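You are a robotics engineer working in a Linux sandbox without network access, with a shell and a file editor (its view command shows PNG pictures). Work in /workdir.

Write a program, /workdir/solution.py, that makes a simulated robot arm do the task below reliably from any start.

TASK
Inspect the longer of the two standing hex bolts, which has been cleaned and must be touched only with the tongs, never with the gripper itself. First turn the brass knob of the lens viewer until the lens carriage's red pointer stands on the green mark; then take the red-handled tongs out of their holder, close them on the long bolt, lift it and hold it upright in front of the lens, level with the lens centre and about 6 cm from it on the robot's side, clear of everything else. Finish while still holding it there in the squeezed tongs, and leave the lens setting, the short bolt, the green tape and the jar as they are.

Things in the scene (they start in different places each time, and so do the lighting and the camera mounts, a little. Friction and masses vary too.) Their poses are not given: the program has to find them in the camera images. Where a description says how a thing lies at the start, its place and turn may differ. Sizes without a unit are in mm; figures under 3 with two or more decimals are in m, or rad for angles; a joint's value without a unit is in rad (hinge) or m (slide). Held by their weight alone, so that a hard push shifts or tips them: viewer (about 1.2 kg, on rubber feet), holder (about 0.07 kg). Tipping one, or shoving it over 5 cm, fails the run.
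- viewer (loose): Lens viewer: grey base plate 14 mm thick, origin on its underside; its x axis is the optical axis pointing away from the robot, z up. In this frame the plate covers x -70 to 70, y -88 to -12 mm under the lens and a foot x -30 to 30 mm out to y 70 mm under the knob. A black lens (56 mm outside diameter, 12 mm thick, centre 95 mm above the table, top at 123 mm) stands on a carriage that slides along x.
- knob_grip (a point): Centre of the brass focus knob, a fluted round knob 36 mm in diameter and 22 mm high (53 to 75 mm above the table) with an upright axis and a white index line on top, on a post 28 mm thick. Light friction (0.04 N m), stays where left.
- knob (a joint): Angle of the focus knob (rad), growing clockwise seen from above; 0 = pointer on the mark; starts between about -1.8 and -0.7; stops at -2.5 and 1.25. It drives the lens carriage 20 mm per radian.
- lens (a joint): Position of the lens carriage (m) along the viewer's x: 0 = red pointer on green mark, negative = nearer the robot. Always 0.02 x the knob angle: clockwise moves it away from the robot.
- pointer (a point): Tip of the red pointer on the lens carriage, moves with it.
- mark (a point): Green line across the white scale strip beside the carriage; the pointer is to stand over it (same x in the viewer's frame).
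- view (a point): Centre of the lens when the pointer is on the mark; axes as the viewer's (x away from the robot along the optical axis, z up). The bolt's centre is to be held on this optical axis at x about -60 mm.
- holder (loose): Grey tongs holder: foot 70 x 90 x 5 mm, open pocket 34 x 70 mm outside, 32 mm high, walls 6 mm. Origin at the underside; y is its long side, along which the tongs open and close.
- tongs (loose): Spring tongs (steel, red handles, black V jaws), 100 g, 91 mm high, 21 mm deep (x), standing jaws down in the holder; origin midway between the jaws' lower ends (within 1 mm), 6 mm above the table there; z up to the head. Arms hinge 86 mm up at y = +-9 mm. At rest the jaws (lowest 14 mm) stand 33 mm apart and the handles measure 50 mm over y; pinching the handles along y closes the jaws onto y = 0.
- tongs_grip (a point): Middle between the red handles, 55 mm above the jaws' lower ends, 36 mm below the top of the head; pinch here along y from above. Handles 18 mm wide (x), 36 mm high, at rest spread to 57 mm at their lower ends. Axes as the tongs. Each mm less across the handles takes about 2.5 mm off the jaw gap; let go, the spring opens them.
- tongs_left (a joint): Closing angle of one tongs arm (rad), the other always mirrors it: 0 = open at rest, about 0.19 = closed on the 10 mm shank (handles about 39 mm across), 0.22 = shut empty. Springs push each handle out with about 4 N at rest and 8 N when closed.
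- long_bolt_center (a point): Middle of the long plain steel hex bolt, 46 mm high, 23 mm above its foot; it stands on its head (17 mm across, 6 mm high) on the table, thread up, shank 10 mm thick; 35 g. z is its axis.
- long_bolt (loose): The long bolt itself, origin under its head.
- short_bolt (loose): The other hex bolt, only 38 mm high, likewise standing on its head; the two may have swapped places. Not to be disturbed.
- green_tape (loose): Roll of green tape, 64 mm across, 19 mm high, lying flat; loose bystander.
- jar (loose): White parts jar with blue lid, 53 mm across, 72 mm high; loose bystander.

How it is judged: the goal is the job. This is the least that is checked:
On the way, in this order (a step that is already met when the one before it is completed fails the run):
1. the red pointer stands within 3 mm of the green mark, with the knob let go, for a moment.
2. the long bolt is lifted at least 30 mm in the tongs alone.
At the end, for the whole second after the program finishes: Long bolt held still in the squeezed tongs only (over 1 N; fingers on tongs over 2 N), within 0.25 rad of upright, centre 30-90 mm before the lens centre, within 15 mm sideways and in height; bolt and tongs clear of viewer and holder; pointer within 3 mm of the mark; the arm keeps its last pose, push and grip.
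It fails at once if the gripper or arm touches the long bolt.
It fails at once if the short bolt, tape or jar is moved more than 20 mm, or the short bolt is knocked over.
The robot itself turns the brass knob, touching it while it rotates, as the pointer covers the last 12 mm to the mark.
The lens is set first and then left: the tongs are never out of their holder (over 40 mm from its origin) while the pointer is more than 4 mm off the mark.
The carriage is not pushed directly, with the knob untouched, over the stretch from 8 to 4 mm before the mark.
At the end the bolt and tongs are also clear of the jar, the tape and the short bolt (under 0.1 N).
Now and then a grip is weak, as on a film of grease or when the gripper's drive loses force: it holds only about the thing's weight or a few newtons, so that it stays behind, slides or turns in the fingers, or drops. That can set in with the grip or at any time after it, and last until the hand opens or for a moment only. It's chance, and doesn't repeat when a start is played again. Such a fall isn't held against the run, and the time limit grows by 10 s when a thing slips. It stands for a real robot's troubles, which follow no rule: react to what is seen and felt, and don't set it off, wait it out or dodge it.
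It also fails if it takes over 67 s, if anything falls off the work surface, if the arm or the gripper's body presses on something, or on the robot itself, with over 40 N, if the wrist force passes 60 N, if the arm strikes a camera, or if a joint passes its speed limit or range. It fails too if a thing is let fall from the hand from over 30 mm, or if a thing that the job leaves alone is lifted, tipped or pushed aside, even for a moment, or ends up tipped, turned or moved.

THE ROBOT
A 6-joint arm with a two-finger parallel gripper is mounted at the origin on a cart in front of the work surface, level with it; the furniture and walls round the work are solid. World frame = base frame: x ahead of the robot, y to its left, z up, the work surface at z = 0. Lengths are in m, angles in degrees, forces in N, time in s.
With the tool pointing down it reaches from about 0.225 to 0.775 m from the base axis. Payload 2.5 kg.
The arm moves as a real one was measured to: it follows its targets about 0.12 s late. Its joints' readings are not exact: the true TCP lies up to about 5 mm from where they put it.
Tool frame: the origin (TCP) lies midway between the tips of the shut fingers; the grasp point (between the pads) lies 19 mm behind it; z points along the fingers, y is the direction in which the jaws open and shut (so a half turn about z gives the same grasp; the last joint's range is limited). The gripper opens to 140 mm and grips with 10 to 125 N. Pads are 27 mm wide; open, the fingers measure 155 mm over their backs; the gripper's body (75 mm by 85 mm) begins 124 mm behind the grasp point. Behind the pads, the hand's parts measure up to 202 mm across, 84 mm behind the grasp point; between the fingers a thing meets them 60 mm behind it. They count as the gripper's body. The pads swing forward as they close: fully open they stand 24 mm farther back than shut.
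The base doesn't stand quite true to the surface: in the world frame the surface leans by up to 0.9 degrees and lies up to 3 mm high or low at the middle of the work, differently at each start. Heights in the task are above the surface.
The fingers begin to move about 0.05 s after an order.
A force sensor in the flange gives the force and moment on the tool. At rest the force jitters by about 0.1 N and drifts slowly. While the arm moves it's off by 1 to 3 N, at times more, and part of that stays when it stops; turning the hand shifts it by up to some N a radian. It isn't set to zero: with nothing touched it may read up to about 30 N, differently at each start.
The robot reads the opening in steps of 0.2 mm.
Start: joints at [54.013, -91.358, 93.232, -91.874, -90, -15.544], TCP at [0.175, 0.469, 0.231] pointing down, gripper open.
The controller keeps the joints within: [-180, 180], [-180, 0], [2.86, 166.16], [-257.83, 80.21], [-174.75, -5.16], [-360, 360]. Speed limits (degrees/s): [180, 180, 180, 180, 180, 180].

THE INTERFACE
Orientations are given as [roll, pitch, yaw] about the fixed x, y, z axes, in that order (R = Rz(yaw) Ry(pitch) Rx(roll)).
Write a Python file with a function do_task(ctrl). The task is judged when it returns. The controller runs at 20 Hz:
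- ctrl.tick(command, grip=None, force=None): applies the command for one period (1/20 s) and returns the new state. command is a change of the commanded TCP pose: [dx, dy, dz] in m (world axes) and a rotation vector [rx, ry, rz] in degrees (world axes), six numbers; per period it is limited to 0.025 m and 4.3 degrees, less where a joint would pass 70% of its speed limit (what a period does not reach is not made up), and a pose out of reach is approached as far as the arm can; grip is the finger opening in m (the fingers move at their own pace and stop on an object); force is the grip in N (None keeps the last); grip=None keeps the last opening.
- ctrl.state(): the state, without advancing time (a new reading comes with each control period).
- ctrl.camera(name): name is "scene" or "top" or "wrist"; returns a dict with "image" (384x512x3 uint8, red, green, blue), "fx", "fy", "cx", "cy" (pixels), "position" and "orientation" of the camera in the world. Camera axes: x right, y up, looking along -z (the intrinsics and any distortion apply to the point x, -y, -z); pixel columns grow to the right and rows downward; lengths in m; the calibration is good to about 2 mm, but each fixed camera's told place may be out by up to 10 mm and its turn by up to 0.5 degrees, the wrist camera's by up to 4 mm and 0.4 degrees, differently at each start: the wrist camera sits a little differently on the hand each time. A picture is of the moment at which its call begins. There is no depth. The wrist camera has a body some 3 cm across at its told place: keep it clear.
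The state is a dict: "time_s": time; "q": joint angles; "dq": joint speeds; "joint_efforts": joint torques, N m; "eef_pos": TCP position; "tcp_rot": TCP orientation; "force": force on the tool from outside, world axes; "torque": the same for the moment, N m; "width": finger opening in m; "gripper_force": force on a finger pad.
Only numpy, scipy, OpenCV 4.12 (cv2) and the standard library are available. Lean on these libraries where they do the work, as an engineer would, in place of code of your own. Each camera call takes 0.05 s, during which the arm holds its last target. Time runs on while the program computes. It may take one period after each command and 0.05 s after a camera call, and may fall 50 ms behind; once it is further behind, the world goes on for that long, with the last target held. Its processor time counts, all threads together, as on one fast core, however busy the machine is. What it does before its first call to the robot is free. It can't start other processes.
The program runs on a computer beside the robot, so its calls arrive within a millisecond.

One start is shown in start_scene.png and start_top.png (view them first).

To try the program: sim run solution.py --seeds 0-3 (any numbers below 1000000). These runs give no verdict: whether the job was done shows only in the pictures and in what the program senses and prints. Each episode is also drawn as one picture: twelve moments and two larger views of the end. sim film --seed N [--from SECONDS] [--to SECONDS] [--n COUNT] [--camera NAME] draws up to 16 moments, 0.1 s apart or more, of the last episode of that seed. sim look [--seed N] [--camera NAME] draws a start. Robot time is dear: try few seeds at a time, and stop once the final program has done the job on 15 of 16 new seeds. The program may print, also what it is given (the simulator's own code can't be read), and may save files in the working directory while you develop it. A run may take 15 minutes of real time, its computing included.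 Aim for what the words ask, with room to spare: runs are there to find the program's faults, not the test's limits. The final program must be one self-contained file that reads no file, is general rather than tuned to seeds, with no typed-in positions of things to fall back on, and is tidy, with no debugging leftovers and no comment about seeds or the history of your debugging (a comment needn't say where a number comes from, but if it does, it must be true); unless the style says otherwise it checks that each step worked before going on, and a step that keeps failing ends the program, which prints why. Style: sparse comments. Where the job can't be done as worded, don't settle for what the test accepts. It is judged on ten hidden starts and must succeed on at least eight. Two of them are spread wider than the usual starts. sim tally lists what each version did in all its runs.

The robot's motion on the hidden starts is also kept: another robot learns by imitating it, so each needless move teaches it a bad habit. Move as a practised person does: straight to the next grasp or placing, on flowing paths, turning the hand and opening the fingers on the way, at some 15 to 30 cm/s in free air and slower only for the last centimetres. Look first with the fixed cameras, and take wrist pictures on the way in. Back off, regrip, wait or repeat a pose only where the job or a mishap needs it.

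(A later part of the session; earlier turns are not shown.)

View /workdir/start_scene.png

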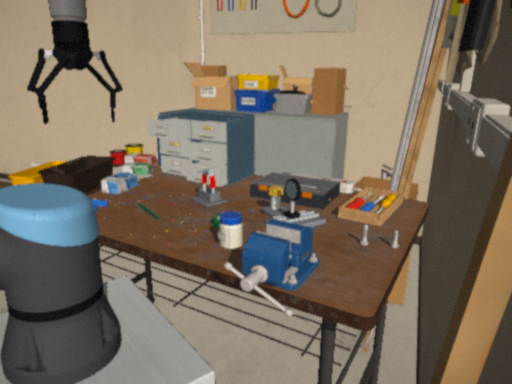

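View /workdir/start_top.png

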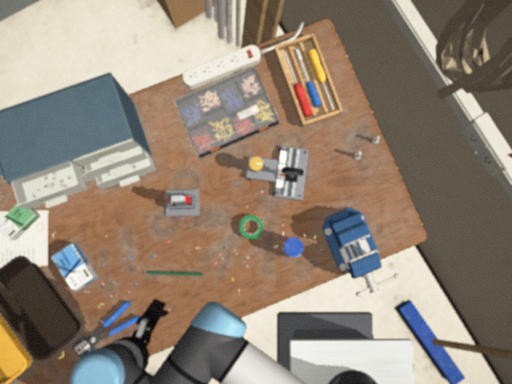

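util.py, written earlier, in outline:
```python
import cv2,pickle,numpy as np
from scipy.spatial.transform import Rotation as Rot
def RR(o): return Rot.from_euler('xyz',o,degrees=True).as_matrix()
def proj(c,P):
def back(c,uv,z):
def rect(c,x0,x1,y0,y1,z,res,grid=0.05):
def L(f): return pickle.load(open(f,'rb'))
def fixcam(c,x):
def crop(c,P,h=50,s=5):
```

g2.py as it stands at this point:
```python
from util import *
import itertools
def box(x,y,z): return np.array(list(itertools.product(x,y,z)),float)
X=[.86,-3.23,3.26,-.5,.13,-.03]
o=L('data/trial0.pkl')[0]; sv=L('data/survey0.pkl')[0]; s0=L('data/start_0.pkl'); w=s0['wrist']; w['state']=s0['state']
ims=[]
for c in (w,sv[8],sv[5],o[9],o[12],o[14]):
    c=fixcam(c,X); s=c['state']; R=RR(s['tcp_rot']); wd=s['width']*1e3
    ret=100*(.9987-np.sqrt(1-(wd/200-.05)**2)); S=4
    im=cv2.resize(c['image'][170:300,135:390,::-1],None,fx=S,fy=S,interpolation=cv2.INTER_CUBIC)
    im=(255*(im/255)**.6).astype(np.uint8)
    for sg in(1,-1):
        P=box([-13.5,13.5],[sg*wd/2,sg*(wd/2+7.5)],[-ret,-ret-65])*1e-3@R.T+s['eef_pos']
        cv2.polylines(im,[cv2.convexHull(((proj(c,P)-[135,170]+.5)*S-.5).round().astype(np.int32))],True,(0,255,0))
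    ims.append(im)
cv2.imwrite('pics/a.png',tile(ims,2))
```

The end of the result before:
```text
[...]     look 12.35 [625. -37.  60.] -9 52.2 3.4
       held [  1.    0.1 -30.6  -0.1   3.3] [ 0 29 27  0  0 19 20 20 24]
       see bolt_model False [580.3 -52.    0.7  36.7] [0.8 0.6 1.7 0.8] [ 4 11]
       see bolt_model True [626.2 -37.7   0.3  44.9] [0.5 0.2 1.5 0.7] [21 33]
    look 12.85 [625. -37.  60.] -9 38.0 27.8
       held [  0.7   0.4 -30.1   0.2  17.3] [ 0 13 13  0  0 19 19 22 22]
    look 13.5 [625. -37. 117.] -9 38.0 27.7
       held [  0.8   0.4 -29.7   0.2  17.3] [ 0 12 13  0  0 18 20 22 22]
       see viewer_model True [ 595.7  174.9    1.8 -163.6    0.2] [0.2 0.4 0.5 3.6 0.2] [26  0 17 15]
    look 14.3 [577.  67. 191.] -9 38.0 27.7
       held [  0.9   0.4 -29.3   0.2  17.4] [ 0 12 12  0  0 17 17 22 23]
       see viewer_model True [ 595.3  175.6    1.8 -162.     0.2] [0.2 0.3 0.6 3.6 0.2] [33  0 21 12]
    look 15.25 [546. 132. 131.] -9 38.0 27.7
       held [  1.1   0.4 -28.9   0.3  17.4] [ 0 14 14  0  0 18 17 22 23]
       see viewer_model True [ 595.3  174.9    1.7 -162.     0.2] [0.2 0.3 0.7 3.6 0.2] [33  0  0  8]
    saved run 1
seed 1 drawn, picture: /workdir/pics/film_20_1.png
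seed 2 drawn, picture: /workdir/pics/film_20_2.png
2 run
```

View /workdir/pics/film_20_1.png

```bash
cd /workdir; cat > show.py <<'E'
from util import *
import sys
ims=[]
for k in sys.argv[2:]:
    p,l=L('data/run%s.pkl'%k); w=[c for c in p if c['name']=='wrist']
    for i in eval(sys.argv[1]):
        if i>=len(w): continue
        im=cv2.resize(w[i]['image'][150:290,190:350,::-1],None,fx=2.5,fy=2.5,interpolation=cv2.INTER_CUBIC); cv2.putText(im,'%s %.2f'%(k,w[i]['state']['time_s']),(5,15),0,.5,(0,255,255)); ims.append(im)
cv2.imwrite('pics/a.png',tile(ims,5))
E
python3 show.py "[5,-5,-4,-3,-1]" 0 1; python3 -c "
from util import *
p,l=L('data/run0.pkl'); t=np.array([s[3]['time_s'] for s in l]); d=np.diff(t); print([(round(a,2),round(b,2)) for a,b in zip(t,d) if b>.06], t[0])"
```

View /workdir/pics/a.png

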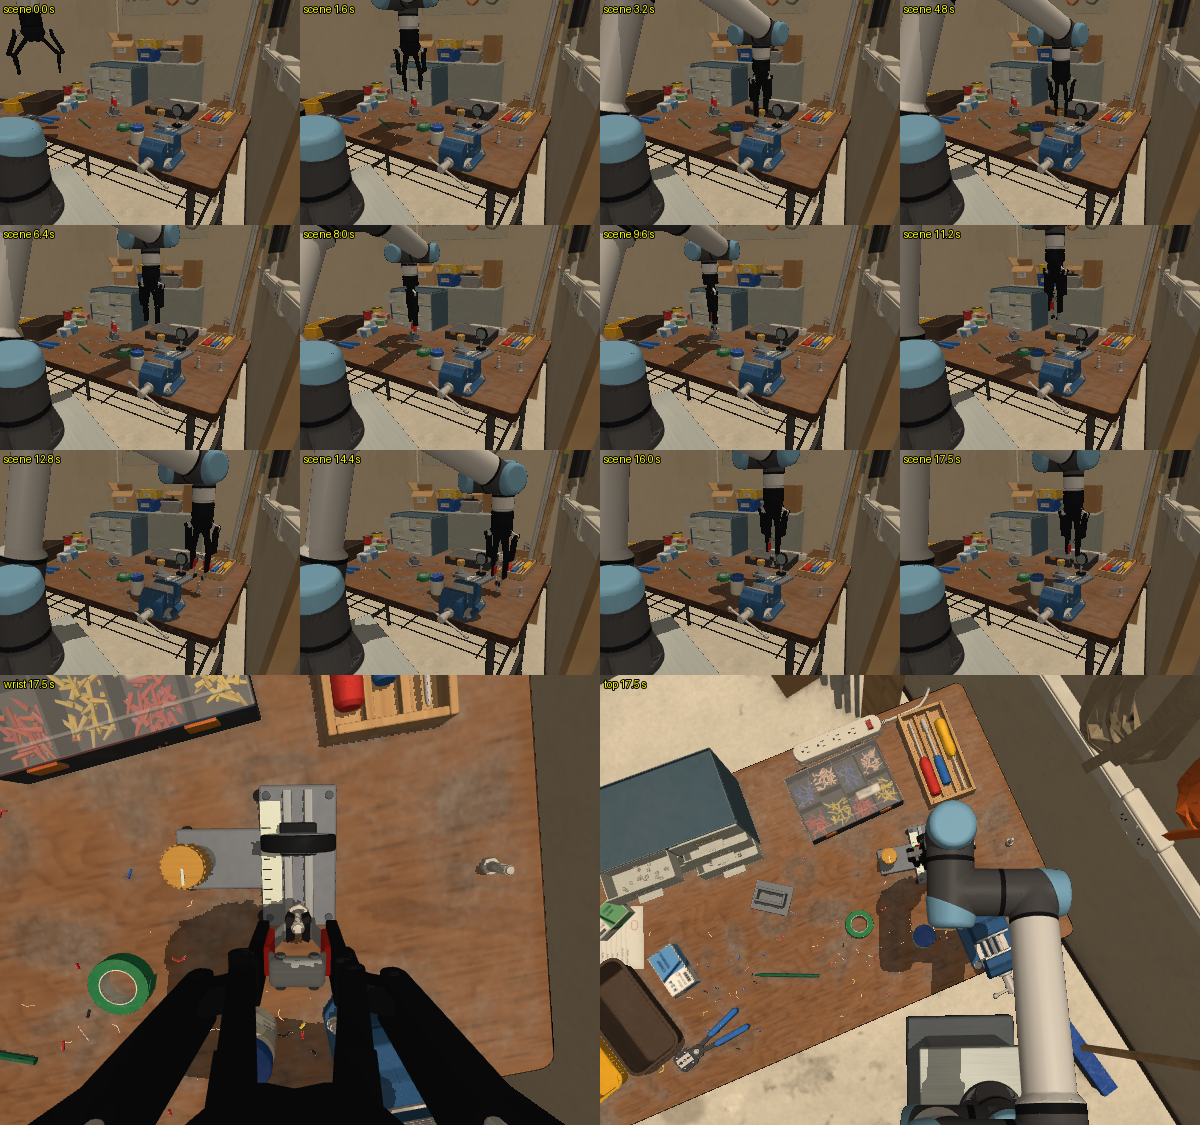

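```text
[(np.float64(1.2), np.float64(0.1)), (np.float64(1.6), np.float64(0.1)), (np.float64(2.15), np.float64(0.1)), (np.float64(2.6), np.float64(0.1)), (np.float64(5.25), np.float64(0.1)), (np.float64(6.8), np.float64(0.1)), (np.float64(7.1), np.float64(0.1)), (np.float64(7.45), np.float64(0.1)), (np.float64(7.75), np.float64(0.1)), (np.float64(9.75), np.float64(0.1)), (np.float64(11.25), np.float64(0.1)), (np.float64(11.55), np.float64(0.1)), (np.float64(11.85), np.float64(0.1)), (np.float64(12.2), np.float64(0.1)), (np.float64(12.5), np.float64(0.1)), (np.float64(12.85), np.float64(0.1)), (np.float64(13.55), np.float64(0.1)), (np.float64(14.05), np.float64(0.1)), (np.float64(14.7), np.float64(0.1)), (np.float64(15.25), np.float64(0.1))] 0.2
```

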